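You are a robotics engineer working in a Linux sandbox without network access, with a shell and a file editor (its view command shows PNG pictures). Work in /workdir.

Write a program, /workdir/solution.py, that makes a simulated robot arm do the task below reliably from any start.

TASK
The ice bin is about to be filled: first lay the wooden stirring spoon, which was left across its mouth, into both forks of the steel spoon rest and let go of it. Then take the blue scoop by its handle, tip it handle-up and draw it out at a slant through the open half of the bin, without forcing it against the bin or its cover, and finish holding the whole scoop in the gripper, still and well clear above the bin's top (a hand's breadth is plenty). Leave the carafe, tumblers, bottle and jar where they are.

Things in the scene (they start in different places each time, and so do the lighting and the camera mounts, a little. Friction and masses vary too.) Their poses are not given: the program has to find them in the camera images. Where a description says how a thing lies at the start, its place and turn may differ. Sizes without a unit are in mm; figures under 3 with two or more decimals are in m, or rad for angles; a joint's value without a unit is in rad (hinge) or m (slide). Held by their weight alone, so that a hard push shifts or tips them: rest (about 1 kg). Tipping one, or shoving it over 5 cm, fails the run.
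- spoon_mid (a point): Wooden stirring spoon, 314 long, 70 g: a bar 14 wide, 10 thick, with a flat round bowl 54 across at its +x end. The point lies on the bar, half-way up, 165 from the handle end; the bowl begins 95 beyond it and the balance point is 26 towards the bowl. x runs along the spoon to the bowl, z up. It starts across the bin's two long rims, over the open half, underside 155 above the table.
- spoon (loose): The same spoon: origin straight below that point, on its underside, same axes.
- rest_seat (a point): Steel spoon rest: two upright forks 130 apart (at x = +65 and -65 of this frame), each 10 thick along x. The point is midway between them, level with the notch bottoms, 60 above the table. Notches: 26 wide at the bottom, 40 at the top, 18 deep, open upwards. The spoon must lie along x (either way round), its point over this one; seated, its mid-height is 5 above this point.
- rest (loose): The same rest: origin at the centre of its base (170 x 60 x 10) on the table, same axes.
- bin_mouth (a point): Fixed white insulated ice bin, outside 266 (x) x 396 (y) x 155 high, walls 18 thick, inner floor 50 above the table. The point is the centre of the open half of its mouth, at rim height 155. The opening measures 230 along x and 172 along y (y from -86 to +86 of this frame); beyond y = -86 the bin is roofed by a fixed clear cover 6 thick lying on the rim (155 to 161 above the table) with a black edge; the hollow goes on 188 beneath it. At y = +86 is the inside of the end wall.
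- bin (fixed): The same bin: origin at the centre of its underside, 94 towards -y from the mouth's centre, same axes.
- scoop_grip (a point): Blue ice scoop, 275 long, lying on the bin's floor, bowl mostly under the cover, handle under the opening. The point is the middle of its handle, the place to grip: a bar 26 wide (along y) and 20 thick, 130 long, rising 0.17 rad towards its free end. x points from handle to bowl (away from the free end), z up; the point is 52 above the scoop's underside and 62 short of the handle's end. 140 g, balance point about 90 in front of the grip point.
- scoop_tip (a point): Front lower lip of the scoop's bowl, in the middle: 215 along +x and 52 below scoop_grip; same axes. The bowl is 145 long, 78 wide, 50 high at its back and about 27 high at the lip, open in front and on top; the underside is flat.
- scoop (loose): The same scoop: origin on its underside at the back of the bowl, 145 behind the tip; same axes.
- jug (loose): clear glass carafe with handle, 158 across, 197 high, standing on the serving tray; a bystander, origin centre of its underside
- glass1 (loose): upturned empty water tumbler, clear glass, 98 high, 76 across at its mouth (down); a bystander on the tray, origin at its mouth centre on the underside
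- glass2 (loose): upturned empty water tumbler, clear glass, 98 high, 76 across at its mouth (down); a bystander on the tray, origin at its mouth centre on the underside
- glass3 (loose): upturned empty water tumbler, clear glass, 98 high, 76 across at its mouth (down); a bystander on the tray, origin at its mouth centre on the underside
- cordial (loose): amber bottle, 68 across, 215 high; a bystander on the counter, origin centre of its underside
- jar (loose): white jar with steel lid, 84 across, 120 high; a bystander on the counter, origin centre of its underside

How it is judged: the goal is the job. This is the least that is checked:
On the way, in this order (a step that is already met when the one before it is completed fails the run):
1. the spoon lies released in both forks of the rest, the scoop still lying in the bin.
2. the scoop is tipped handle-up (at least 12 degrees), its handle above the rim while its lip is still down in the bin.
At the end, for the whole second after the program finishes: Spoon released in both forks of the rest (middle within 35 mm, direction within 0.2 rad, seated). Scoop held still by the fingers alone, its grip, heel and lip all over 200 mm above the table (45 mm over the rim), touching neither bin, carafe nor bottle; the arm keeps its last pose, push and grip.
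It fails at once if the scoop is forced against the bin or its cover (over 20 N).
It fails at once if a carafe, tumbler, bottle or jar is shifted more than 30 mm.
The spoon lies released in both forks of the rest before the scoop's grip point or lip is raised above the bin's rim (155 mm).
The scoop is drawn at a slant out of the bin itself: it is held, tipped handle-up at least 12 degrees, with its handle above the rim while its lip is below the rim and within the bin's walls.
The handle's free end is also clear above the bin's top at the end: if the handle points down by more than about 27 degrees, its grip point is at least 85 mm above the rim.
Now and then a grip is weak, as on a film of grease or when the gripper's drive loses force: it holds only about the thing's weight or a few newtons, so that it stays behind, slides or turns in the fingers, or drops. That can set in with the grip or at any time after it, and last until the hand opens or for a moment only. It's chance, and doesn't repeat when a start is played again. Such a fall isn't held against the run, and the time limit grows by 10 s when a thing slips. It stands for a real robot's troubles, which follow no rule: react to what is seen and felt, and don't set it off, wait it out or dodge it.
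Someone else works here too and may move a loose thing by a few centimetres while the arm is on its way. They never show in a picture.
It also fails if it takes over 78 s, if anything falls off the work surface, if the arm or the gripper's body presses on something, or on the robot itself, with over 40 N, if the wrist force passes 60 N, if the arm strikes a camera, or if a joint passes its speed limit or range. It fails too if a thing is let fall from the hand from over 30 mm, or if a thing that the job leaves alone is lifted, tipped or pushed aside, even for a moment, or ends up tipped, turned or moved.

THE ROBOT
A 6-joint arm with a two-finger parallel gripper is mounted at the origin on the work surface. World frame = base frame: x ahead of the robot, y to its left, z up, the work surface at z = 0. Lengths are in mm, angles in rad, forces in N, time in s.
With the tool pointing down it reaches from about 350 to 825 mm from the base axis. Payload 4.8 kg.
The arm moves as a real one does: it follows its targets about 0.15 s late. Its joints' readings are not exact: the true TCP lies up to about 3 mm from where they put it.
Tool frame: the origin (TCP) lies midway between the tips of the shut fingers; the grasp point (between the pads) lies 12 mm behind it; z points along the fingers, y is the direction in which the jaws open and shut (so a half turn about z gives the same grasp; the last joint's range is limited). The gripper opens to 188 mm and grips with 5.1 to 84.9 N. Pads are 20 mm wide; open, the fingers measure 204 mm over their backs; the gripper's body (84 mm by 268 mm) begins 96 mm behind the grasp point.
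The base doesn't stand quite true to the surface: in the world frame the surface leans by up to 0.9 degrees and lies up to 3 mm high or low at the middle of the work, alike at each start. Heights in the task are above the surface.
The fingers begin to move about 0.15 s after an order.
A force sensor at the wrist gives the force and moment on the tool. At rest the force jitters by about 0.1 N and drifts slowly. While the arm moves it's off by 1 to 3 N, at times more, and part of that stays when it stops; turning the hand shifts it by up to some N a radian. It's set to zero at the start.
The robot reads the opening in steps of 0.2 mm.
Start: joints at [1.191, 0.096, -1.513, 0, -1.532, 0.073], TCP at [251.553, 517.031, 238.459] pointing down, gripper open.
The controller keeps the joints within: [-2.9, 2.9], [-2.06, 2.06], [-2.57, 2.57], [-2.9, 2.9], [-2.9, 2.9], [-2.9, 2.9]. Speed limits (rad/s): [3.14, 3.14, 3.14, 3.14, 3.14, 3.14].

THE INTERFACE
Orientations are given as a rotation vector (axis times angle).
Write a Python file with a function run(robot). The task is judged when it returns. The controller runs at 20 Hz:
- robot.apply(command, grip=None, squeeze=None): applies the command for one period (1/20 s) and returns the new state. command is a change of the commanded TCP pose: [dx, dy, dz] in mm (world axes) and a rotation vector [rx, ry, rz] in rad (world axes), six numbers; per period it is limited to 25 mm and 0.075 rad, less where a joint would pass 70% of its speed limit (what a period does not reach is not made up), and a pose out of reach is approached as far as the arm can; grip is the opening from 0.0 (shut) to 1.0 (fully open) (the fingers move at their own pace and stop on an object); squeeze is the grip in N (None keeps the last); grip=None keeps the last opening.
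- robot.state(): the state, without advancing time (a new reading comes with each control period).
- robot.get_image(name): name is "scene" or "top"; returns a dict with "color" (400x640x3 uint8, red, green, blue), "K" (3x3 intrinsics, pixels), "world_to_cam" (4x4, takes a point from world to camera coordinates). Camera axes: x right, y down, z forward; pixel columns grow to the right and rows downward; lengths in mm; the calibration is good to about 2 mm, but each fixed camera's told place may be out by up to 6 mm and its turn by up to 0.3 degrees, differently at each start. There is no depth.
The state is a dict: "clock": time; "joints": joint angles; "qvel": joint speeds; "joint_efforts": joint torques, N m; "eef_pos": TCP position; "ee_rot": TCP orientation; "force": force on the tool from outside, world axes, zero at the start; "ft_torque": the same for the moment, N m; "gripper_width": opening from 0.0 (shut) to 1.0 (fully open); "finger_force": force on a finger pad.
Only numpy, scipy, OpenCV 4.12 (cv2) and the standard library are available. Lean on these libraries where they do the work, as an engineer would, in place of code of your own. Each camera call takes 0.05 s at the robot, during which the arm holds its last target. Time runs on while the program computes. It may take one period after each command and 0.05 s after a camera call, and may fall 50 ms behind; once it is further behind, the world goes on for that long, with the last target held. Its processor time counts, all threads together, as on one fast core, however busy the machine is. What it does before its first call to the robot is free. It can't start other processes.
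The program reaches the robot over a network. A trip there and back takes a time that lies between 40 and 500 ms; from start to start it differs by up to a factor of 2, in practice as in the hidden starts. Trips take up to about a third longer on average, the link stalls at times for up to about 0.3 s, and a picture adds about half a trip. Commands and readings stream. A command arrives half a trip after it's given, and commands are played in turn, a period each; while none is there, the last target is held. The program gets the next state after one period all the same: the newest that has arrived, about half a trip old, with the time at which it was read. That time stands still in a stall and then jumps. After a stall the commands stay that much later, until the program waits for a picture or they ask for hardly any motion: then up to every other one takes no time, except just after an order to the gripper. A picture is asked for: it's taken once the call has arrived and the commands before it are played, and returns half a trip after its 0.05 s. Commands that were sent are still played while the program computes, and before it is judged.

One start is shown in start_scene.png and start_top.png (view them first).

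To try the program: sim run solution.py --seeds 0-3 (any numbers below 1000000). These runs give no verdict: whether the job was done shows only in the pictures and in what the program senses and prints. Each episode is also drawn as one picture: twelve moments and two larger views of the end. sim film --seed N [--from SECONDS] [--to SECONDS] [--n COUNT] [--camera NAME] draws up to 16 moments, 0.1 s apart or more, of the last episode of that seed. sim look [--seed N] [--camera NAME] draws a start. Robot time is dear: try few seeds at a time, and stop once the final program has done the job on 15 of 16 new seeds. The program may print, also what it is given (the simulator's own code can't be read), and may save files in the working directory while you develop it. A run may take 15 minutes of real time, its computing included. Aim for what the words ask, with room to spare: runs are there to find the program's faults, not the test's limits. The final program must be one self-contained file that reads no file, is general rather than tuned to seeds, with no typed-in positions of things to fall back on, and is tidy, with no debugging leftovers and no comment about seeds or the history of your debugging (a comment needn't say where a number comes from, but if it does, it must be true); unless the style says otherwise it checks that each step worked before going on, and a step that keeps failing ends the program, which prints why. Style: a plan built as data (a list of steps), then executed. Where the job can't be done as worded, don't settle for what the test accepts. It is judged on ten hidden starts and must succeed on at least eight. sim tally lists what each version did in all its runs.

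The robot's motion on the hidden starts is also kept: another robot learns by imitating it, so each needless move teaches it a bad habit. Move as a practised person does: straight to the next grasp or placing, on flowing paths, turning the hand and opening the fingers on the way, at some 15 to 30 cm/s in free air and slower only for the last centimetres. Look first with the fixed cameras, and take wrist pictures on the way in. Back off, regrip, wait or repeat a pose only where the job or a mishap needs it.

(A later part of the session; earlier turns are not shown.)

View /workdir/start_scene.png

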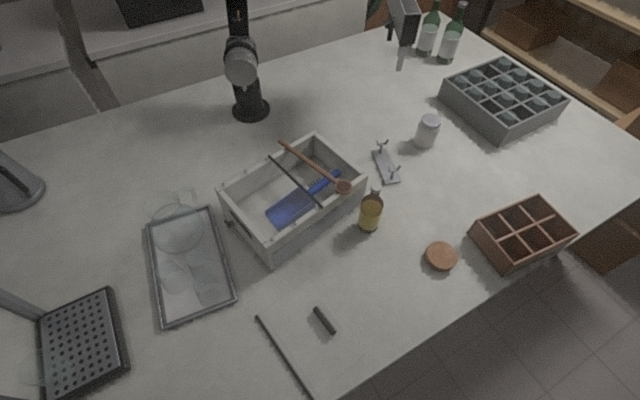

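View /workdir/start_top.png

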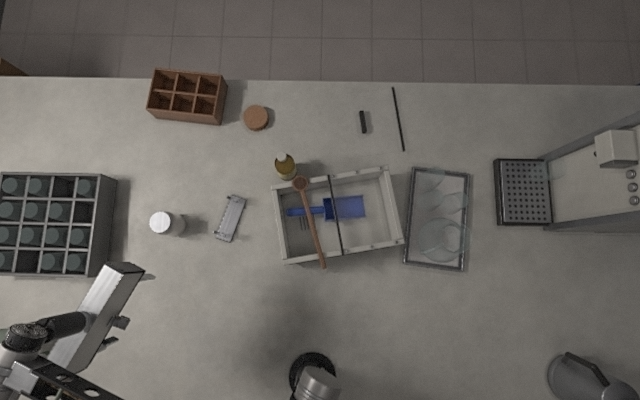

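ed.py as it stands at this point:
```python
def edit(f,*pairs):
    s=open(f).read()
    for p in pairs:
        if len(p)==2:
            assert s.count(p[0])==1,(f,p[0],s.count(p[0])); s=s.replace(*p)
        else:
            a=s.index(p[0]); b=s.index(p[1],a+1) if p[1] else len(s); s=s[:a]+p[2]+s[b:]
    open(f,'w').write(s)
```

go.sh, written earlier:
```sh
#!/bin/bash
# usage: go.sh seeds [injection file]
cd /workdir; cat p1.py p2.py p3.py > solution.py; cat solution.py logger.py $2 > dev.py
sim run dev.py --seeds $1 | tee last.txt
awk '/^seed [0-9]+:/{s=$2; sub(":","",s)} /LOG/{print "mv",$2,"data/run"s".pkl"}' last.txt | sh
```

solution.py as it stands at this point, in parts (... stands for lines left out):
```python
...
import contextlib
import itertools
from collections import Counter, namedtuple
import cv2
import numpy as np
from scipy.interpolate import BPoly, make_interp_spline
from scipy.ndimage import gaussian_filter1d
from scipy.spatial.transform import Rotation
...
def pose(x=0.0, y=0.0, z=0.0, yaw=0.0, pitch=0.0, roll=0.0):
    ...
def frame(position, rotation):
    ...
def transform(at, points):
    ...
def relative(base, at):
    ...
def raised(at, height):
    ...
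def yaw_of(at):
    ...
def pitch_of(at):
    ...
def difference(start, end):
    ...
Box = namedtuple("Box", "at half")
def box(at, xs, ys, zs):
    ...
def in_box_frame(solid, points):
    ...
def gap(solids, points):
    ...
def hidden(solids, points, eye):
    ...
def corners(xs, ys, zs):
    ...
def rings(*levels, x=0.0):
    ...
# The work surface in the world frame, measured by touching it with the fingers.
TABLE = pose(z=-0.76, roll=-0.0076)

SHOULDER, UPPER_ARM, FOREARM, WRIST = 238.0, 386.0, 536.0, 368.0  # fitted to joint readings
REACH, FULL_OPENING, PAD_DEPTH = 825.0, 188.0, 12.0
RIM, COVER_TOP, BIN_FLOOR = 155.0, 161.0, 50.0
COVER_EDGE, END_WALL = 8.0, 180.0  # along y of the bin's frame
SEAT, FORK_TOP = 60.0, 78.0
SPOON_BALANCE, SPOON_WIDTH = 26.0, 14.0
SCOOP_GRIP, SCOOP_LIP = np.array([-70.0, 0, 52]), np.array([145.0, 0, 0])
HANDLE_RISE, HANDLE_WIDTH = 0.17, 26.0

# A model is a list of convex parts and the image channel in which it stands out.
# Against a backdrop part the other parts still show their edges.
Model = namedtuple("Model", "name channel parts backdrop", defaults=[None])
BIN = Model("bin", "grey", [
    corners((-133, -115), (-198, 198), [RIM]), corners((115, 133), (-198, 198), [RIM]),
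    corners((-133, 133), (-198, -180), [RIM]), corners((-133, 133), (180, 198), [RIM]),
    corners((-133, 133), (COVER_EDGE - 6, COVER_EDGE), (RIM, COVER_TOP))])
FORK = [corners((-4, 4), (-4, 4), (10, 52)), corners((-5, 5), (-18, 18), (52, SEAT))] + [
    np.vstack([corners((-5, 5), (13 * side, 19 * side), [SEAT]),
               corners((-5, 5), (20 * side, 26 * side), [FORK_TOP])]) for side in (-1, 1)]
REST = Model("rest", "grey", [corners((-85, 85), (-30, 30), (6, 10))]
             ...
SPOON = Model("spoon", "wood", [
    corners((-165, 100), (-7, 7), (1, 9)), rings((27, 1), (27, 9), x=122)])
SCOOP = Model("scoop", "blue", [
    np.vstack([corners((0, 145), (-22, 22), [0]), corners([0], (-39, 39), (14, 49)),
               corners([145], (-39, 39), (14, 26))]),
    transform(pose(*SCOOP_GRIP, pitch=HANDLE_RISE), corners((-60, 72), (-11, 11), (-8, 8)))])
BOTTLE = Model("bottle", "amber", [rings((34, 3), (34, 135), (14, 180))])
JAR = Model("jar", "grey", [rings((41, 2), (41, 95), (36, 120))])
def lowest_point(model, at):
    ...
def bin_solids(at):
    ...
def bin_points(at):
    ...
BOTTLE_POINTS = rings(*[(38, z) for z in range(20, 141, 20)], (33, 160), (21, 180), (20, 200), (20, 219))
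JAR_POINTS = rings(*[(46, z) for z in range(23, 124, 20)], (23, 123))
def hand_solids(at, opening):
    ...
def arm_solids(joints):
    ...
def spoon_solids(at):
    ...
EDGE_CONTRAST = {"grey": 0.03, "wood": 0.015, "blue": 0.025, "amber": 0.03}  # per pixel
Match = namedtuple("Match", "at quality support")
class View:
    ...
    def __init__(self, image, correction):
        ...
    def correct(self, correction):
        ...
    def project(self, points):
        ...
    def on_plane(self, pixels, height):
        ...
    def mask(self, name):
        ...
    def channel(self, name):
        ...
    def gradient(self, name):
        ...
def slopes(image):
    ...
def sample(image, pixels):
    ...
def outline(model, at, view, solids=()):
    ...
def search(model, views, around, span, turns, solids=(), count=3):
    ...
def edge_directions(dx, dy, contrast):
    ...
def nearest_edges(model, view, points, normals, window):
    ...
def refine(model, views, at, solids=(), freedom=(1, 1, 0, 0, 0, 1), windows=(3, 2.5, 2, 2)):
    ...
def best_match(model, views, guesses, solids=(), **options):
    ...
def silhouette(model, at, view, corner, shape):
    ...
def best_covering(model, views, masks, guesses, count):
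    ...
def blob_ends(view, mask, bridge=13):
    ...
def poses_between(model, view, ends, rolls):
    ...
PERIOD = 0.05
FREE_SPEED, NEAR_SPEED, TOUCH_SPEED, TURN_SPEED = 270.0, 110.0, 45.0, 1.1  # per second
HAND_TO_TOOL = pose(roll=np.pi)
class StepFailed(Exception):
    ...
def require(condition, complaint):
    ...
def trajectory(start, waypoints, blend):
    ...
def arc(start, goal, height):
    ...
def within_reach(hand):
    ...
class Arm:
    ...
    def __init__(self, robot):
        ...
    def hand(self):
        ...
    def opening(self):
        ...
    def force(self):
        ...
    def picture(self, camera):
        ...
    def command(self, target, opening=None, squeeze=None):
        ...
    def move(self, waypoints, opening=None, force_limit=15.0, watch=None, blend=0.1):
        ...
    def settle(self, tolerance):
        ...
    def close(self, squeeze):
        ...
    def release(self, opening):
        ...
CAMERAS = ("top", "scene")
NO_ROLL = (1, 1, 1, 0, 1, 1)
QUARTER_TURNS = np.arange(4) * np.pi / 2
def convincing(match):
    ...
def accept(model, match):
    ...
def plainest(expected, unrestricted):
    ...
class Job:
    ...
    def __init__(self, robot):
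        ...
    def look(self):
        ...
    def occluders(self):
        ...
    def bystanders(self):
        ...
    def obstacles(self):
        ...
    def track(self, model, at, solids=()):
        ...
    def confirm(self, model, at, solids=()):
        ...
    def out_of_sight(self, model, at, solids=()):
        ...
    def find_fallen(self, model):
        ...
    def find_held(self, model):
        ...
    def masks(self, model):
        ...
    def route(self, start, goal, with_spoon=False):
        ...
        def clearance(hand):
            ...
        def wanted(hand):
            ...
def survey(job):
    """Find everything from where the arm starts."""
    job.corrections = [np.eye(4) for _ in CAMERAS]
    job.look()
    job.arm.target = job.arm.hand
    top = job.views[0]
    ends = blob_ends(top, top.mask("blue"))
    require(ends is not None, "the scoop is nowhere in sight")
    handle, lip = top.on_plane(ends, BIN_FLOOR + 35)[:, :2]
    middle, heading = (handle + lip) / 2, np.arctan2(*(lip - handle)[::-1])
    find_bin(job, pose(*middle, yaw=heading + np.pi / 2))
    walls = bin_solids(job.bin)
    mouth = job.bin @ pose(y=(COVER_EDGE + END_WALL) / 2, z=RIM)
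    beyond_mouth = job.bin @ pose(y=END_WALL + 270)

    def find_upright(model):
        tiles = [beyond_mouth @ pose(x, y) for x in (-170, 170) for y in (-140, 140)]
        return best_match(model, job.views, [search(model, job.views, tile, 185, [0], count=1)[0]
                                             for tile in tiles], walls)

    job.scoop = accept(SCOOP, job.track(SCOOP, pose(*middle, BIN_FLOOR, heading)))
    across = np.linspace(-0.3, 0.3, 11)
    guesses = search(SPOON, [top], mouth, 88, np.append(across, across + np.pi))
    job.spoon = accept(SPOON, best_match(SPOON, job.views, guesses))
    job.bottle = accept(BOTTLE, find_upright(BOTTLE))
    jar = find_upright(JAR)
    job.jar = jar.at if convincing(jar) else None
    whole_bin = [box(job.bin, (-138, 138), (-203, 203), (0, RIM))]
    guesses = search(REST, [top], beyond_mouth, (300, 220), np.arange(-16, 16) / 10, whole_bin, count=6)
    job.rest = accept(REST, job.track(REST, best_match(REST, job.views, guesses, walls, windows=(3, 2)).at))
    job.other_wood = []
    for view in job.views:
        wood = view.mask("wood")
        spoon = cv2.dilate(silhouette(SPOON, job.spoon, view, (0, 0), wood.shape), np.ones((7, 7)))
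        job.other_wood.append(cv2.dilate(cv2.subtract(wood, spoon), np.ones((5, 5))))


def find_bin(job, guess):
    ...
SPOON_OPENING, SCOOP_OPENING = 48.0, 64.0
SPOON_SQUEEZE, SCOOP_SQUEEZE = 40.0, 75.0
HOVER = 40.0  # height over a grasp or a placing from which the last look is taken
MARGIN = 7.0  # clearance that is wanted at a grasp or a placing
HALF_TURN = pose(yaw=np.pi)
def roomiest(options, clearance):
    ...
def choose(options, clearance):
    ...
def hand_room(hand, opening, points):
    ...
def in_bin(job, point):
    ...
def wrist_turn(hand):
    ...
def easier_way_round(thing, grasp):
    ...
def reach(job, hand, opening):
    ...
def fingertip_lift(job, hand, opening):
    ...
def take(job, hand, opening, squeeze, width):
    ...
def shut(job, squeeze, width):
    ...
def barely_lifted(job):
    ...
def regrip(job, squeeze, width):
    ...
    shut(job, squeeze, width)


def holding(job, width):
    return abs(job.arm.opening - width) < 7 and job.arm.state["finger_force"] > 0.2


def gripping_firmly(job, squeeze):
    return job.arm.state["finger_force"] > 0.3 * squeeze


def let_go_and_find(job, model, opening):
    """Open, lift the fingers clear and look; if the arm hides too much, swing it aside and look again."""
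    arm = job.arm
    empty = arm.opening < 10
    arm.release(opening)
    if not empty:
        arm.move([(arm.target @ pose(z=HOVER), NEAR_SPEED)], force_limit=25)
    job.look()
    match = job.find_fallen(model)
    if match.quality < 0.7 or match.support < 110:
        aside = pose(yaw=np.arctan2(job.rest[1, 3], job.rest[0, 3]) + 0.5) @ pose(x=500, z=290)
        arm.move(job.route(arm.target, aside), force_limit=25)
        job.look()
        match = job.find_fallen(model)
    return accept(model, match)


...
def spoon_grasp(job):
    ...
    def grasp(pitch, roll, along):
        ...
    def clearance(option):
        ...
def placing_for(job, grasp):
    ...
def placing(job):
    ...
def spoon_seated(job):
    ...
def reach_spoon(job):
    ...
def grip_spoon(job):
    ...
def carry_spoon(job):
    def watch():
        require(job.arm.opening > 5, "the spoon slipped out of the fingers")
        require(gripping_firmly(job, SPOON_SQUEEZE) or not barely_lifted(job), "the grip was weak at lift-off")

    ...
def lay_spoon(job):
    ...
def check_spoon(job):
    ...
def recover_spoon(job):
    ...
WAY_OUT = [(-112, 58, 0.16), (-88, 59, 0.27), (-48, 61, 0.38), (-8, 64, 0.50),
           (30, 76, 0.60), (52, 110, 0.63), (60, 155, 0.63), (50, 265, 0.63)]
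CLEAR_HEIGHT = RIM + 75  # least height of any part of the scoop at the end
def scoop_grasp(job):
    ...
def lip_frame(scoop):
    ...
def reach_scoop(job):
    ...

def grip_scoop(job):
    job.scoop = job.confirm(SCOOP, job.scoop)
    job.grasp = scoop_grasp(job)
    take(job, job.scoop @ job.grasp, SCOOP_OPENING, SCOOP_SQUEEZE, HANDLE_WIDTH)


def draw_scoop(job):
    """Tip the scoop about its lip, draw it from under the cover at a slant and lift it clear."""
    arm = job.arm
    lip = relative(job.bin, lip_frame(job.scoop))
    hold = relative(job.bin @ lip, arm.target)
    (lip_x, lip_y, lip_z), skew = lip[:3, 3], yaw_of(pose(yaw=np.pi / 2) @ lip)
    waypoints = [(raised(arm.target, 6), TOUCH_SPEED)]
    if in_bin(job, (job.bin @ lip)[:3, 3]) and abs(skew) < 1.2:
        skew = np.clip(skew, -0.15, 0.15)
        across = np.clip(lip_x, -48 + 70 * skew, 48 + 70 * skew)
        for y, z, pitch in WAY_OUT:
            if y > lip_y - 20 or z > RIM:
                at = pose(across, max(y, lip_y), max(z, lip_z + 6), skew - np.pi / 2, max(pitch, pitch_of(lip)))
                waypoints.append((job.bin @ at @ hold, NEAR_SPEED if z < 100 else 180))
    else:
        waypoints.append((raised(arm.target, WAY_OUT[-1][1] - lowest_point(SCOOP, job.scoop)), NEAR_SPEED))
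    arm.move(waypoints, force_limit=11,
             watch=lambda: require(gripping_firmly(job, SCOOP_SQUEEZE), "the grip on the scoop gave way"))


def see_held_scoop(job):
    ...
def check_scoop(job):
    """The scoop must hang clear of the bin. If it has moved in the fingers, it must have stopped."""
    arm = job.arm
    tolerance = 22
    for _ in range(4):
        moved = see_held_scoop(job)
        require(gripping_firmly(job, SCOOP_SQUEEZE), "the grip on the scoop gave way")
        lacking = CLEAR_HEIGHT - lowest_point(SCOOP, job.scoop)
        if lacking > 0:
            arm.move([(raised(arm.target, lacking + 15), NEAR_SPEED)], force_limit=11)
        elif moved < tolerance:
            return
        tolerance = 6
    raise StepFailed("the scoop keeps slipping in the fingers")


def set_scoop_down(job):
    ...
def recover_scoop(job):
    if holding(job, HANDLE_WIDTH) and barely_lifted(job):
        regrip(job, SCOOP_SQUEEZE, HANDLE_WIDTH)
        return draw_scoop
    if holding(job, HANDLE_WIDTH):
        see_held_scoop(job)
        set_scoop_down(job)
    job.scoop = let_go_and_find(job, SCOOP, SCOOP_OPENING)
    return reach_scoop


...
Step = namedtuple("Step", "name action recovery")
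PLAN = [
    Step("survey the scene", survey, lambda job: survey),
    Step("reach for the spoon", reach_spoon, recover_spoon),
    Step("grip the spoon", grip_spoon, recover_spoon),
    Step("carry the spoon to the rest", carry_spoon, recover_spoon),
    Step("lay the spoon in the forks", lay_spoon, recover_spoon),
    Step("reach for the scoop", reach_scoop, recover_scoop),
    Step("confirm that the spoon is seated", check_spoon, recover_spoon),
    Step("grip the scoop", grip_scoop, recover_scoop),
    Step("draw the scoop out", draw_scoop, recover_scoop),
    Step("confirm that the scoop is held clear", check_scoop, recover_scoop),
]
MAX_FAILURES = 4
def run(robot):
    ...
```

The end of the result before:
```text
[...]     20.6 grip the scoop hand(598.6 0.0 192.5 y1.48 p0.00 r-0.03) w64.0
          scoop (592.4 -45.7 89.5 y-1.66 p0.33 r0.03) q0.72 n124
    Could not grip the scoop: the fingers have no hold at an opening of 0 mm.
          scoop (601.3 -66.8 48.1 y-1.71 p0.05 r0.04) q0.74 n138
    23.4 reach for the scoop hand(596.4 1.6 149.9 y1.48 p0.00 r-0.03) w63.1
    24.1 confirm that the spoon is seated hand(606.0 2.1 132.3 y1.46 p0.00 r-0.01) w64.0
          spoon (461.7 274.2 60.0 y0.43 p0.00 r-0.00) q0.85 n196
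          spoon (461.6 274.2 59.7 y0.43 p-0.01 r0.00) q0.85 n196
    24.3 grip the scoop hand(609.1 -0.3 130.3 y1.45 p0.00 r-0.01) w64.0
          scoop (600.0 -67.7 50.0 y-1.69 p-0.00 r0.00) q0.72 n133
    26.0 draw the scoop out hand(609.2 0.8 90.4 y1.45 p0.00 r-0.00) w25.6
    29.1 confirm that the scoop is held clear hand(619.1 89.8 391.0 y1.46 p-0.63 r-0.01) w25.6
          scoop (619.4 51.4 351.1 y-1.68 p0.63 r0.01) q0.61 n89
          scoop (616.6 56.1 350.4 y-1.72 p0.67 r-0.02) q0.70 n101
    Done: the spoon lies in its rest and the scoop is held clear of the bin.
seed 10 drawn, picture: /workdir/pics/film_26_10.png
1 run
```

```bash
cd /workdir; python3 - <<'E'
from ed import edit
edit('p3.py',
("match.quality < 0.7 or match.support < 110","match.quality < 0.62 or match.support < 70"),
('''    job.scoop = job.confirm(SCOOP, job.scoop)
''','''    job.scoop = job.confirm(SCOOP, job.scoop)
    if abs(pitch_of(job.scoop)) > 0.01:  # after a mishap it may lean, and slide lower
        job.scoop = accept(SCOOP, best_match(SCOOP, job.views, [job.scoop], job.occluders(), freedom=NO_ROLL))
'''),
('''    job.look()
    require(holding(job, HANDLE_WIDTH), "the scoop slipped out of the fingers")
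''',''),
('''        moved = see_held_scoop(job)
        require(gripping_firmly(job, SCOOP_SQUEEZE), "the grip on the scoop gave way")
''','''        job.look()
        feel_scoop(job)
        moved = see_held_scoop(job)
'''),
('''force_limit=11,
             watch=lambda: require(gripping_firmly(job, SCOOP_SQUEEZE), "the grip on the scoop gave way"))''',"force_limit=11, watch=lambda: feel_scoop(job))"),
("def draw_scoop(",'''def feel_scoop(job):
    require(holding(job, HANDLE_WIDTH) and gripping_firmly(job, SCOOP_SQUEEZE), "the grip on the scoop gave way")


def draw_scoop('''),
('''        elif moved < tolerance:
''','''        elif moved < tolerance:
            arm.command(arm.target)
            feel_scoop(job)
'''),
('''    if holding(job, HANDLE_WIDTH):
        see_held''','''    if holding(job, HANDLE_WIDTH):
        job.look()
    if holding(job, HANDLE_WIDTH):  # it may have dropped meanwhile
        see_held'''),
("abs(job.arm.opening - width) < 7","abs(job.arm.opening - width) < 8"))
E
cat > inj_g.py <<'E'

def _inject(s,grip,squeeze):
    if grip: s.fake=0
    if s.step.startswith('draw') and s.n==20 and not getattr(s,'done',0):
        s.done=s.fake=1; print('INJECT grease'); g=gripping_firmly
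        globals()['gripping_firmly']=lambda j,q: bool(s.fake) or g(j,q)
        return 0.0,5.1
    return grip,squeeze
E
F='1,2p;/INJECT\|Could\|Trace/,$p'; ./go.sh 11 inj_g.py | sed -n "$F"; ./go.sh 0 | grep -E "^seed|peaks|Could|Done|Giv"; awk 'length>112' solution.py | wc -l; sed -n '/what is known/,$p' solution.py
```

```text
seed 11: ran (20.69 s, 1.04 s of it while the program computed)
  peaks (forces smoothed over 0.04 s; joint_speed as a share of its limit): {'wrist_N': 6.26, 'joint_speed': 0.38}
    INJECT grease
    18.5 confirm that the scoop is held clear hand(527.2 112.4 397.6 y1.33 p-0.63 r-0.01) w26.0
          scoop (529.7 72.8 350.6 y-1.64 p0.62 r0.11) q0.55 n87
          scoop (521.3 84.7 349.9 y-1.77 p0.77 r0.04) q0.80 n114
    Done: the spoon lies in its rest and the scoop is held clear of the bin.
seed 11 drawn, picture: /workdir/pics/film_27_11.png
1 run
seed 0: ran (22.17 s, 1.02 s of it while the program computed)
  peaks (forces smoothed over 0.04 s; joint_speed as a share of its limit): {'wrist_N': 3.12, 'joint_speed': 0.49}
    Done: the spoon lies in its rest and the scoop is held clear of the bin.
seed 0 drawn, picture: /workdir/pics/film_28_0.png
2
# ---------------------------------------------------- what is known of the scene

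CAMERAS = ("top", "scene")
NO_ROLL = (1, 1, 1, 0, 1, 1)
QUARTER_TURNS = np.arange(4) * np.pi / 2


def convincing(match):
    return match.quality > 0.45 and match.support > 35


def accept(model, match):
    require(convincing(match), f"the {model.name} cannot be made out in the pictures")
    return match.at


def plainest(expected, unrestricted):
    """The match that assumes the expected height and slope, unless the other is clearly better."""
    return unrestricted if unrestricted.support > 1.2 * expected.support else expected


class Job:
    """The arm, the latest pictures and the poses found in them."""

    def __init__(self, robot):
        self.arm = Arm(robot)
        self.corrections = [np.eye(4) for _ in CAMERAS]
        self.views, self.other_wood = [], []
        self.bin = self.rest = self.spoon = self.scoop = self.bottle = self.jar = None
        self.spoon_seen_seated = False
        self.pick_up = None  # the hand's pose when it last shut
        self.grasp = None  # the hand's pose in the frame of the thing it takes

    def look(self):
        self.arm.settle(12)
        self.views = [View(self.arm.picture(camera), correction)
                      for camera, correction in zip(CAMERAS, self.corrections)]

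    def occluders(self):
        solids = bin_solids(self.bin) + hand_solids(self.arm.hand, self.arm.opening)
        solids += arm_solids(self.arm.state["joints"])
        for at, half, height in ((self.bottle, 30, 165), (self.bottle, 15, 215), (self.jar, 37, 120)):
            if at is not None:
                solids.append(box(at, (-half, half), (-half, half), (0, height)))
        return solids

    def bystanders(self):
        return np.vstack([transform(at, points) for at, points
                          in ((self.bottle, BOTTLE_POINTS), (self.jar, JAR_POINTS)) if at is not None])

    def obstacles(self):
        forks = transform(self.rest, corners((-65, 65), (-26, 26), (10, 45, FORK_TOP)))
        return np.vstack([bin_points(self.bin), self.bystanders(), forks])

    def track(self, model, at, solids=()):
        """Find a thing again that may have been slid a few centimetres."""
        solids = self.occluders() + list(solids)
        guesses = search(model, self.views, at, 64, np.linspace(-0.36, 0.36, 13), solids)
        return best_match(model, self.views, [at] + guesses, solids)

    def confirm(self, model, at, solids=()):
        """A half-hidden thing's new pose if it was moved, or else the pose seen earlier."""
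        match = self.track(model, at, solids)
        if not convincing(match) and self.out_of_sight(model, at, solids):
            return at
        now = accept(model, match)
        shift, turn = difference(at, now)
        return at if np.linalg.norm(shift) < 4 and np.linalg.norm(turn) < 0.06 else now

    def out_of_sight(self, model, at, solids=()):
        solids = self.occluders() + list(solids)
        return sum(len(outline(model, at, view, solids)[0]) for view in self.views) < 60

    def find_fallen(self, model):
        """Find the spoon or the scoop by its colour, however it lies."""
        masks, solids = self.masks(model), self.occluders()
        rolls = [0] if model is SPOON else QUARTER_TURNS
        guesses = []
        for view, mask in zip(self.views, masks):
            blobs = [blob_ends(view, mask, bridge) for bridge in (13, 45)]
            for ends in np.unique([ends for ends in blobs if ends is not None], axis=0):
                poses = [at for pair in (ends, ends[::-1]) for at in poses_between(model, view, pair, rolls)]
                guesses += best_covering(model, self.views, masks, poses, 3)
        if not guesses:
            return Match(None, 0.0, 0.0)
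        match = best_match(model, self.views, guesses, solids, freedom=NO_ROLL, windows=(7, 5, 4, 3, 2, 2))
        level = min((0, BIN_FLOOR if model is SCOOP else SEAT, RIM), key=lambda z: abs(z - match.at[2, 3]))
        if abs(match.at[2, 3] - level) < 12 and match.at[2, 2] > np.cos(0.12):
            lying = pose(*match.at[:2, 3], level, yaw_of(match.at))
            match = plainest(refine(model, self.views, lying, solids), match)
        return match._replace(at=raised(match.at, max(0, -lowest_point(model, match.at))))

    def find_held(self, model):
        """Find a thing between the fingers: as it was gripped, unless it has clearly turned or slid."""
        pads = self.arm.hand @ pose(z=PAD_DEPTH)
        held = np.linalg.inv(self.grasp @ pose(z=PAD_DEPTH))
        solids = self.occluders()
        firm = best_match(model, self.views, [pads @ held], solids)
        guesses = [pads @ pose(pitch=turn) @ pose(x=slide) @ held
                   for turn in np.arange(-14, 15) / 10 for slide in (0, -25, 25, -50, 50)]
        guesses = [firm.at] + best_covering(model, self.views, self.masks(model), guesses, 2)
        slipped = best_match(model, self.views, guesses, solids, freedom=NO_ROLL, windows=(5, 3, 2, 2))
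        return plainest(firm, slipped)

    def masks(self, model):
        masks = [view.mask(model.channel) for view in self.views]
        if model is SPOON:
            return [cv2.subtract(mask, other) for mask, other in zip(masks, self.other_wood)]
        return masks

    def route(self, start, goal, with_spoon=False):
        """Waypoints on the lowest arc that keeps the hand and its load away from everything."""
        if np.linalg.norm(difference(start, goal)[0]) < 25:
            return [(goal, NEAR_SPEED)]
        points = self.obstacles()

        def clearance(hand):
            load = spoon_solids(hand @ np.linalg.inv(self.grasp)) if with_spoon else []
            return gap(hand_solids(hand, SCOOP_OPENING) + load, points)

        ends = [(at[:3, 3], clearance(at) - 2) for at in (start, goal)]

        def wanted(hand):
            return min(25, *(room + 0.1 * np.linalg.norm(hand[:3, 3] - end) for end, room in ends))

        for bulge in range(10, 220, 25):
            path = arc(start, goal, max(start[2, 3], goal[2, 3]) + bulge)
            if all(clearance(hand) > wanted(hand) for hand in path[::-1]):
                break
        return [(hand, min(FREE_SPEED, NEAR_SPEED + 4 * np.linalg.norm(hand[:3, 3] - goal[:3, 3])))
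                for hand in path]


# -------------------------------------------------------------------- survey

def survey(job):
    """Find everything from where the arm starts."""
    job.corrections = [np.eye(4) for _ in CAMERAS]
    job.look()
    job.arm.target = job.arm.hand
    top = job.views[0]
    ends = blob_ends(top, top.mask("blue"))
    require(ends is not None, "the scoop is nowhere in sight")
    handle, lip = top.on_plane(ends, BIN_FLOOR + 35)[:, :2]
    middle, heading = (handle + lip) / 2, np.arctan2(*(lip - handle)[::-1])
    find_bin(job, pose(*middle, yaw=heading + np.pi / 2))
    walls = bin_solids(job.bin)
    mouth = job.bin @ pose(y=(COVER_EDGE + END_WALL) / 2, z=RIM)
    beyond_mouth = job.bin @ pose(y=END_WALL + 270)

    def find_upright(model):
        tiles = [beyond_mouth @ pose(x, y) for x in (-170, 170) for y in (-140, 140)]
        return best_match(model, job.views, [search(model, job.views, tile, 185, [0], count=1)[0]
                                             for tile in tiles], walls)

    job.scoop = accept(SCOOP, job.track(SCOOP, pose(*middle, BIN_FLOOR, heading)))
    across = np.linspace(-0.3, 0.3, 11)
    guesses = search(SPOON, [top], mouth, 88, np.append(across, across + np.pi))
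    job.spoon = accept(SPOON, best_match(SPOON, job.views, guesses))
    job.bottle = accept(BOTTLE, find_upright(BOTTLE))
    jar = find_upright(JAR)
    job.jar = jar.at if convincing(jar) else None
    whole_bin = [box(job.bin, (-138, 138), (-203, 203), (0, RIM))]
    guesses = search(REST, [top], beyond_mouth, (300, 220), np.arange(-16, 16) / 10, whole_bin, count=6)
    job.rest = accept(REST, job.track(REST, best_match(REST, job.views, guesses, walls, windows=(3, 2)).at))
    job.other_wood = []
    for view in job.views:
        wood = view.mask("wood")
        spoon = cv2.dilate(silhouette(SPOON, job.spoon, view, (0, 0), wood.shape), np.ones((7, 7)))
        job.other_wood.append(cv2.dilate(cv2.subtract(wood, spoon), np.ones((5, 5))))


def find_bin(job, guess):
    """Find the bin in each camera, and move both calibrations to agree on its mean pose."""
    seen = []
    for view, span, turns in zip(job.views, (80, 32), (np.linspace(-0.3, 0.3, 13), [0])):
        guess = accept(BIN, best_match(BIN, [view], search(BIN, [view], guess, span, turns, count=2)))
        seen.append(guess)
    shift, turn = difference(*seen)
    job.bin = pose(*(seen[0][:3, 3] + shift / 2), yaw=yaw_of(seen[0]) + turn[2] / 2)
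    job.corrections = [at @ np.linalg.inv(job.bin) for at in seen]
    for view, correction in zip(job.views, job.corrections):
        view.correct(correction)


# ------------------------------------------------------------------ grasping

SPOON_OPENING, SCOOP_OPENING = 48.0, 64.0
SPOON_SQUEEZE, SCOOP_SQUEEZE = 40.0, 75.0
HOVER = 40.0  # height over a grasp or a placing from which the last look is taken
MARGIN = 7.0  # clearance that is wanted at a grasp or a placing
HALF_TURN = pose(yaw=np.pi)


def roomiest(options, clearance):
    """The first option with enough clearance, or else the one with most, and that clearance."""
    tried = []
    for option in options:
        tried.append((option, clearance(option)))
        if tried[-1][1] >= MARGIN:
            return tried[-1]
    return max(tried, key=lambda entry: round(entry[1]))


def choose(options, clearance):
    option, room = roomiest(options, clearance)
    require(room > 0, "there is no room for the hand")
    return option


def hand_room(hand, opening, points):
    return gap(hand_solids(hand, opening), points) if within_reach(hand) else -REACH


def in_bin(job, point):
    x, y, z = transform(np.linalg.inv(job.bin), point)
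    return abs(x) < 120 and abs(y) < END_WALL + 5 and z < RIM - 10


def wrist_turn(hand):
    """How far the hand is turned from facing away from the base."""
    return abs(yaw_of(pose(yaw=-np.arctan2(hand[1, 3], hand[0, 3])) @ hand))


def easier_way_round(thing, grasp):
    return min(grasp, grasp @ HALF_TURN, key=lambda option: wrist_turn(thing @ option))


def reach(job, hand, opening):
    """Rise from wherever the hand is and travel to just above a grasp."""
    job.arm.move(job.route(job.arm.target, hand @ pose(z=HOVER)), opening)


def fingertip_lift(job, hand, opening):
    """How much higher the hand must be for its fingertips to clear the table or the bin's floor."""
    floor = BIN_FLOOR if in_bin(job, hand[:3, 3]) else 0.0
    tips = transform(hand, corners((-10, 10), (-opening / 2 - 8, opening / 2 + 8), [0]))
    return max(0.0, floor + 1.5 - tips[:, 2].min())


def take(job, hand, opening, squeeze, width):
    """Come down on a grasp, going sideways first if the thing was moved, and shut the fingers."""
    arm = job.arm
    lift = fingertip_lift(job, hand, opening)
    arm.move([(hand @ pose(z=HOVER - 5), NEAR_SPEED), (hand @ pose(z=18), NEAR_SPEED),
              (raised(hand, lift), TOUCH_SPEED)], opening, force_limit=8, blend=0.075)
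    if lift > 1:  # a leaning hand gets lower only as its fingers narrow
        arm.move([(hand, TOUCH_SPEED / 3)], width + 3, force_limit=12)
    job.pick_up = hand
    shut(job, squeeze, width)


def shut(job, squeeze, width):
    job.arm.close(squeeze)
    require(holding(job, width), f"the fingers have no hold at an opening of {job.arm.opening:.0f} mm")


def barely_lifted(job):
    return job.pick_up is not None and np.linalg.norm(difference(job.pick_up, job.arm.target)[0]) < 20


def regrip(job, squeeze, width):
    """Go back to where the thing was picked up, open a little and take hold afresh."""
    job.arm.move([(job.pick_up, TOUCH_SPEED)], blend=0.05)
    job.arm.release(width + 24)
    shut(job, squeeze, width)


def holding(job, width):
    return abs(job.arm.opening - width) < 8 and job.arm.state["finger_force"] > 0.2


def gripping_firmly(job, squeeze):
    return job.arm.state["finger_force"] > 0.3 * squeeze


def let_go_and_find(job, model, opening):
    """Open, lift the fingers clear and look; if the arm hides too much, swing it aside and look again."""
    arm = job.arm
    empty = arm.opening < 10
    arm.release(opening)
    if not empty:
        arm.move([(arm.target @ pose(z=HOVER), NEAR_SPEED)], force_limit=25)
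    job.look()
    match = job.find_fallen(model)
    if match.quality < 0.62 or match.support < 70:
        aside = pose(yaw=np.arctan2(job.rest[1, 3], job.rest[0, 3]) + 0.5) @ pose(x=500, z=290)
        arm.move(job.route(arm.target, aside), force_limit=25)
        job.look()
        match = job.find_fallen(model)
    return accept(model, match)


# --------------------------------------------------------------------- spoon

def spoon_grasp(job):
    """A grasp near the balance point, leaning only as far as room here and at the rest demands."""
    points = job.obstacles()

    def grasp(pitch, roll, along):
        at = pose(SPOON_BALANCE + along, 0, 5, roll=roll) @ pose(pitch=pitch) @ pose(z=-9)
        lift = fingertip_lift(job, job.spoon @ at, SPOON_WIDTH)
        return easier_way_round(job.spoon, at @ pose(z=lift))

    def clearance(option):
        here = hand_room(job.spoon @ option, SPOON_OPENING, points)
        return here if here <= 0 else min(here, placing_for(job, option)[1])

    choices = itertools.product((0, 0.25, -0.25, 0.5, -0.5, 0.75, -0.75), (0, 0.15, -0.15, 0.3, -0.3),
                                (0, -25, -50, -115, -145, -170))
    choices = sorted(choices, key=lambda choice: abs(choice[0]) + 4 * abs(choice[1]) + abs(choice[2]) / 100)
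    return choose(itertools.starmap(grasp, choices), clearance)


def placing_for(job, grasp):
    """The hand's pose with the spoon in the forks, shifted or rolled only for room; and that room."""
    seat = raised(job.rest, SEAT)
    seat = min(seat, seat @ HALF_TURN, key=lambda option: wrist_turn(option @ grasp))
    points, bystanders = job.obstacles(), job.bystanders()
    spoon, room = roomiest((seat @ pose(x=shift) for shift in (0, -6, 6, -12, 12, -18, -22, -26)),
                           lambda option: gap(spoon_solids(option), bystanders))
    if room < -2:
        return spoon @ grasp, room
    return roomiest((spoon @ pose(z=7 * abs(roll), roll=roll) @ grasp
                     for roll in (0, 0.1, -0.1, 0.2, -0.2, 0.3, -0.3)),
                    lambda hand: hand_room(hand, SPOON_OPENING, points))


def placing(job):
    hand, room = placing_for(job, job.grasp)
    require(room > 0, "there is no room to lay the spoon in the rest")
    return hand


def spoon_seated(job):
    spoon = relative(raised(job.rest, SEAT), job.spoon)
    at_forks = transform(spoon, [[-65, 0, 0], [65, 0, 0]])
    return abs(spoon[0, 3]) < 33 and (np.abs(at_forks[:, 1:]) < (13, 10)).all()


def reach_spoon(job):
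    reach(job, job.spoon @ spoon_grasp(job), SPOON_OPENING)


def grip_spoon(job):
    job.look()
    job.spoon = job.confirm(SPOON, job.spoon)
    job.grasp = spoon_grasp(job)
    take(job, job.spoon @ job.grasp, SPOON_OPENING, SPOON_SQUEEZE, SPOON_WIDTH)


def carry_spoon(job):
    def watch():
        require(job.arm.opening > 5, "the spoon slipped out of the fingers")
        require(gripping_firmly(job, SPOON_SQUEEZE) or not barely_lifted(job), "the grip was weak at lift-off")

    job.spoon_seen_seated = False
    lifted = job.arm.target @ pose(z=12)
    route = job.route(lifted, raised(placing(job), HOVER), with_spoon=True)
    job.arm.move([(lifted, NEAR_SPEED)] + route, watch=watch)


def lay_spoon(job):
    """Line the spoon up with the forks as both are seen now, lower it and let go."""
    arm = job.arm
    job.look()
    require(holding(job, SPOON_WIDTH), "the spoon slipped out of the fingers")
    spoon = job.find_held(SPOON)
    if convincing(spoon):
        job.grasp = relative(spoon.at, arm.hand)
    job.rest = job.confirm(REST, job.rest, spoon_solids(arm.hand @ np.linalg.inv(job.grasp)))
    hand = placing(job)
    try:
        arm.move([(raised(hand, HOVER - 5), NEAR_SPEED), (raised(hand, 22), NEAR_SPEED), (hand, TOUCH_SPEED)],
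                 force_limit=6, blend=0.075)
    except StepFailed:
        require(arm.hand[2, 3] < hand[2, 3] + 7, "the spoon caught above the notches")
    arm.release(SPOON_OPENING)
    job.spoon = hand @ np.linalg.inv(job.grasp)


def check_spoon(job):
    job.look()
    if job.spoon_seen_seated and job.out_of_sight(SPOON, job.spoon):
        return
    level = best_match(SPOON, job.views, [job.spoon], job.occluders())
    sloping = best_match(SPOON, job.views, [job.spoon], job.occluders(), freedom=NO_ROLL)
    job.spoon = accept(SPOON, plainest(level, sloping))
    job.spoon_seen_seated = spoon_seated(job)
    require(job.spoon_seen_seated, "the spoon does not lie in both forks")


def recover_spoon(job):
    arm = job.arm
    if holding(job, SPOON_WIDTH) and barely_lifted(job):
        regrip(job, SPOON_SQUEEZE, SPOON_WIDTH)
        return carry_spoon
    if holding(job, SPOON_WIDTH):
        arm.move([(raised(arm.target, max(260 - arm.target[2, 3], 10)), FREE_SPEED)], force_limit=25)
        job.look()
        job.rest = accept(REST, job.track(REST, job.rest))
        return carry_spoon
    job.spoon = let_go_and_find(job, SPOON, SPOON_OPENING)
    rest = job.track(REST, job.rest, spoon_solids(job.spoon))
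    if convincing(rest):
        job.rest = rest.at
    job.spoon_seen_seated = spoon_seated(job)
    return reach_scoop if job.spoon_seen_seated else reach_spoon


# --------------------------------------------------------------------- scoop

# The way out: y and z of the lip in the bin's frame, and the scoop's handle-up pitch.
WAY_OUT = [(-112, 58, 0.16), (-88, 59, 0.27), (-48, 61, 0.38), (-8, 64, 0.50),
           (30, 76, 0.60), (52, 110, 0.63), (60, 155, 0.63), (50, 265, 0.63)]
CLEAR_HEIGHT = RIM + 75  # least height of any part of the scoop at the end


def scoop_grasp(job):
    """A grasp across the handle's middle, with the hand as upright as the room allows."""
    points = job.obstacles()
    handle = pose(*SCOOP_GRIP, pitch=HANDLE_RISE)
    handle = max((handle @ pose(roll=roll) for roll in QUARTER_TURNS),
                 key=lambda option: (job.scoop @ option)[2, 2])
    upright = np.clip(-pitch_of(job.scoop @ handle), -1.0, 1.0)
    choices = sorted(itertools.product((0, 15, -15, 30, -30, 42, -42), (0, 0.2, -0.2, 0.4, -0.4)),
                     key=lambda choice: abs(choice[0]) + 100 * abs(choice[1]))
    return choose((easier_way_round(job.scoop, handle @ pose(x=along, pitch=upright + lean) @ pose(z=-PAD_DEPTH))
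                   for along, lean in choices),
                  lambda grasp: hand_room(job.scoop @ grasp, SCOOP_OPENING, points))


def lip_frame(scoop):
    """The lower edge of the scoop's mouth, with the scoop's direction, whichever side is up."""
    mouth = transform(scoop, SCOOP_LIP + [0, 0, 14])
    drop = 14 + 25 * abs(scoop[2, 1])
    return pose(*mouth, yaw_of(scoop), pitch_of(scoop)) @ pose(z=-drop)


def reach_scoop(job):
    reach(job, job.scoop @ scoop_grasp(job), SCOOP_OPENING)


def grip_scoop(job):
    job.scoop = job.confirm(SCOOP, job.scoop)
    if abs(pitch_of(job.scoop)) > 0.01:  # after a mishap it may lean, and slide lower
        job.scoop = accept(SCOOP, best_match(SCOOP, job.views, [job.scoop], job.occluders(), freedom=NO_ROLL))
    job.grasp = scoop_grasp(job)
    take(job, job.scoop @ job.grasp, SCOOP_OPENING, SCOOP_SQUEEZE, HANDLE_WIDTH)


def feel_scoop(job):
    require(holding(job, HANDLE_WIDTH) and gripping_firmly(job, SCOOP_SQUEEZE), "the grip on the scoop gave way")


def draw_scoop(job):
    """Tip the scoop about its lip, draw it from under the cover at a slant and lift it clear."""
    arm = job.arm
    lip = relative(job.bin, lip_frame(job.scoop))
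    hold = relative(job.bin @ lip, arm.target)
    (lip_x, lip_y, lip_z), skew = lip[:3, 3], yaw_of(pose(yaw=np.pi / 2) @ lip)
    waypoints = [(raised(arm.target, 6), TOUCH_SPEED)]
    if in_bin(job, (job.bin @ lip)[:3, 3]) and abs(skew) < 1.2:
        skew = np.clip(skew, -0.15, 0.15)
        across = np.clip(lip_x, -48 + 70 * skew, 48 + 70 * skew)
        for y, z, pitch in WAY_OUT:
            if y > lip_y - 20 or z > RIM:
                at = pose(across, max(y, lip_y), max(z, lip_z + 6), skew - np.pi / 2, max(pitch, pitch_of(lip)))
                waypoints.append((job.bin @ at @ hold, NEAR_SPEED if z < 100 else 180))
    else:
        waypoints.append((raised(arm.target, WAY_OUT[-1][1] - lowest_point(SCOOP, job.scoop)), NEAR_SPEED))
    arm.move(waypoints, force_limit=11, watch=lambda: feel_scoop(job))


def see_held_scoop(job):
    """Find the scoop in the hand; return how far it has moved in the fingers."""
    job.scoop = accept(SCOOP, job.find_held(SCOOP))
    before, job.grasp = job.grasp, relative(job.scoop, job.arm.hand)
    shift, turn = difference(before, job.grasp)
    return np.linalg.norm(shift) + 100 * np.linalg.norm(turn)


def check_scoop(job):
    """The scoop must hang clear of the bin. If it has moved in the fingers, it must have stopped."""
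    arm = job.arm
    tolerance = 22
    for _ in range(4):
        job.look()
        feel_scoop(job)
        moved = see_held_scoop(job)
        lacking = CLEAR_HEIGHT - lowest_point(SCOOP, job.scoop)
        if lacking > 0:
            arm.move([(raised(arm.target, lacking + 15), NEAR_SPEED)], force_limit=11)
        elif moved < tolerance:
            arm.command(arm.target)
            feel_scoop(job)
            return
        tolerance = 6
    raise StepFailed("the scoop keeps slipping in the fingers")


def set_scoop_down(job):
    """Lower the lip to the bin's floor, then the handle until the floor or the rim bears it."""
    arm = job.arm
    lip = relative(job.bin, lip_frame(job.scoop))
    hold = relative(job.bin @ lip, arm.hand)
    x, y, z = lip[:3, 3]
    y = 55 if z > RIM - 40 else y
    resting = np.interp(y, (-96, -95, -40, 20, 55, 100), (0, 0.18, 0.24, 0.35, 0.45, 0.7))
    stations = [(z, pitch_of(lip), NEAR_SPEED), (BIN_FLOOR + 3, pitch_of(lip), NEAR_SPEED),
                (BIN_FLOOR + 2, resting, 2 * TOUCH_SPEED)]
    with contextlib.suppress(StepFailed):  # resistance means that it is down
        arm.move([(job.bin @ pose(x, y, height, yaw_of(lip), pitch) @ hold, speed)
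                  for height, pitch, speed in stations], force_limit=8)


def recover_scoop(job):
    if holding(job, HANDLE_WIDTH) and barely_lifted(job):
        regrip(job, SCOOP_SQUEEZE, HANDLE_WIDTH)
        return draw_scoop
    if holding(job, HANDLE_WIDTH):
        job.look()
    if holding(job, HANDLE_WIDTH):  # it may have dropped meanwhile
        see_held_scoop(job)
        set_scoop_down(job)
    job.scoop = let_go_and_find(job, SCOOP, SCOOP_OPENING)
    return reach_scoop


# ---------------------------------------------------------------------- plan

# An action raises StepFailed if its check fails. The step's recovery then sorts
# things out and returns the action at which the plan is taken up again.
Step = namedtuple("Step", "name action recovery")

PLAN = [
    Step("survey the scene", survey, lambda job: survey),
    Step("reach for the spoon", reach_spoon, recover_spoon),
    Step("grip the spoon", grip_spoon, recover_spoon),
    Step("carry the spoon to the rest", carry_spoon, recover_spoon),
    Step("lay the spoon in the forks", lay_spoon, recover_spoon),
    Step("reach for the scoop", reach_scoop, recover_scoop),
    Step("confirm that the spoon is seated", check_spoon, recover_spoon),
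    Step("grip the scoop", grip_scoop, recover_scoop),
    Step("draw the scoop out", draw_scoop, recover_scoop),
    Step("confirm that the scoop is held clear", check_scoop, recover_scoop),
]
MAX_FAILURES = 4


def run(robot):
    job, failures = Job(robot), Counter()
    actions = [step.action for step in PLAN]
    index, recovering = 0, False
    while index < len(PLAN):
        step = PLAN[index]
        try:
            if recovering:
                index, recovering = actions.index(step.recovery(job)), False
            else:
                step.action(job)
                index += 1
        except StepFailed as trouble:
            print(f"Could not {step.name}: {trouble}.")
            failures[step.name] += 1
            if failures[step.name] == MAX_FAILURES:
                print(f"Giving up: that step has failed {MAX_FAILURES} times.")
                return
            recovering = True
    print("Done: the spoon lies in its rest and the scoop is held clear of the bin.")
```

```bash
cd /workdir; python3 - <<'E'
from ed import edit
edit('p3.py',
("def fingertip_lift(","def take(",'''def floor_under(job, point):
    """Height of the flat surface below a point."""
    if (np.abs(transform(np.linalg.inv(job.rest), point)[:2]) < (95, 55)).all():
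        return REST_BASE
    x, y, _ = transform(np.linalg.inv(job.bin), point)
    if abs(x) < 133 and abs(y) < 198:
        return COVER_TOP if y < COVER_EDGE else BIN_FLOOR
    return 0.0


def fingertip_lift(job, hand, opening):
    """How much higher the hand must be for its fingertips to clear the surface below."""
    tips = transform(hand, corners((-10, 10), (-opening / 2 - 8, opening / 2 + 8), [0]))
    return max(0.0, floor_under(job, hand[:3, 3]) + 1.5 - tips[:, 2].min())


'''),
("def see_held_scoop(","def set_scoop_down",'''def see_held_scoop(job):
    """Find the scoop in the hand; return whether it has turned or slid between the pads."""
    job.scoop = accept(SCOOP, job.find_held(SCOOP))
    before, job.grasp = job.grasp, relative(job.scoop, job.arm.hand)
    change = relative(before, job.grasp)
    return abs(pitch_of(change)) > 0.06 or np.hypot(change[0, 3], change[2, 3]) > 12


def check_scoop(job):
    """The scoop must be held clear of the bin. If it has slipped, further looks must show it still."""
    arm = job.arm

    def slipped():
        job.look()
        feel_scoop(job)
        return see_held_scoop(job)

    doubtful = slipped()
    lacking = CLEAR_HEIGHT - lowest_point(SCOOP, job.scoop)
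    if lacking > 0:
        arm.move([(raised(arm.target, lacking + 10), NEAR_SPEED)], force_limit=11)
    if doubtful or lacking > 0:
        require(not any(slipped() for _ in range(3)), "the scoop keeps slipping in the fingers")
    arm.command(arm.target)
    feel_scoop(job)


'''),
('''    return choose((easier_way_round(job.scoop, handle @''','''def lip_frame''','''    grasps = (handle @ pose(x=along, pitch=upright + lean) @ pose(z=-PAD_DEPTH) for along, lean in choices)
    return choose((easier_way_round(job.scoop, grasp) for grasp in grasps),
                  lambda grasp: hand_room(job.scoop @ grasp, SCOOP_OPENING, points))


'''),
('''and gripping_firmly(job, SCOOP_SQUEEZE), "the grip''','''and gripping_firmly(job, SCOOP_SQUEEZE),
            "the grip'''),
('''    print("Done: the spoon lies in its rest and the scoop is held clear of the bin.")''',
'''    along, across = relative(job.rest, job.spoon)[:2, 3]
    print(f"Done: the spoon lies in the forks, {along:.0f} mm along and {across:.0f} mm across from centre; "
          f"the scoop is held {lowest_point(SCOOP, job.scoop) - RIM:.0f} mm above the rim.")'''))
edit('p1.py',("SEAT, FORK_TOP = 60.0, 78.0","REST_BASE, SEAT, FORK_TOP = 10.0, 60.0, 78.0"))
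E
cat p1.py p2.py p3.py > solution.py; sim run solution.py --seeds 100-103 | grep -v "drawn\|printed"; sim run solution.py --seeds 104-107 | grep -v "drawn\|printed"
```

```text
seed 100: ran (21.99 s, 1.02 s of it while the program computed)
  peaks (forces smoothed over 0.04 s; joint_speed as a share of its limit): {'wrist_N': 3.06, 'joint_speed': 0.44}
    Could not carry the spoon to the rest: the grip was weak at lift-off.
    Done: the spoon lies in the forks, 6 mm along and -4 mm across from centre; the scoop is held 110 mm above the rim.
seed 101: ran (19.96 s, 1.05 s of it while the program computed)
  peaks (forces smoothed over 0.04 s; joint_speed as a share of its limit): {'wrist_N': 3.13, 'joint_speed': 0.27}
    Done: the spoon lies in the forks, -2 mm along and -2 mm across from centre; the scoop is held 109 mm above the rim.
seed 102: ran (20.85 s, 1.02 s of it while the program computed)
  peaks (forces smoothed over 0.04 s; joint_speed as a share of its limit): {'wrist_N': 5.34, 'joint_speed': 0.4}; upsets: ['rest was moved 26 mm at 7.6 s']
    Done: the spoon lies in the forks, -1 mm along and -1 mm across from centre; the scoop is held 109 mm above the rim.
seed 103: ran (19.02 s, 1.03 s of it while the program computed)
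  peaks (forces smoothed over 0.04 s; joint_speed as a share of its limit): {'wrist_N': 3.07, 'joint_speed': 0.35}; upsets: ['rest was moved 18 mm at 2.4 s']
    Done: the spoon lies in the forks, 1 mm along and -1 mm across from centre; the scoop is held 109 mm above the rim.
4 run
seed 104: ran (19.99 s, 1.01 s of it while the program computed)
  peaks (forces smoothed over 0.04 s; joint_speed as a share of its limit): {'wrist_N': 3.01, 'joint_speed': 0.4}
    Done: the spoon lies in the forks, 2 mm along and 1 mm across from centre; the scoop is held 109 mm above the rim.
seed 105: ran (19.45 s, 0.91 s of it while the program computed)
  peaks (forces smoothed over 0.04 s; joint_speed as a share of its limit): {'wrist_N': 3.1, 'joint_speed': 0.41}; upsets: ['rest was moved 29 mm at 7.0 s']
    Done: the spoon lies in the forks, 3 mm along and -2 mm across from centre; the scoop is held 110 mm above the rim.
seed 106: ran (21.05 s, 1.01 s of it while the program computed)
  peaks (forces smoothed over 0.04 s; joint_speed as a share of its limit): {'wrist_N': 4.87, 'joint_speed': 0.47}
    Done: the spoon lies in the forks, 1 mm along and -2 mm across from centre; the scoop is held 111 mm above the rim.
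seed 107: ran (19.2 s, 0.93 s of it while the program computed)
  peaks (forces smoothed over 0.04 s; joint_speed as a share of its limit): {'wrist_N': 5.31, 'joint_speed': 0.25}
    Done: the spoon lies in the forks, -0 mm along and -3 mm across from centre; the scoop is held 111 mm above the rim.
4 run
```

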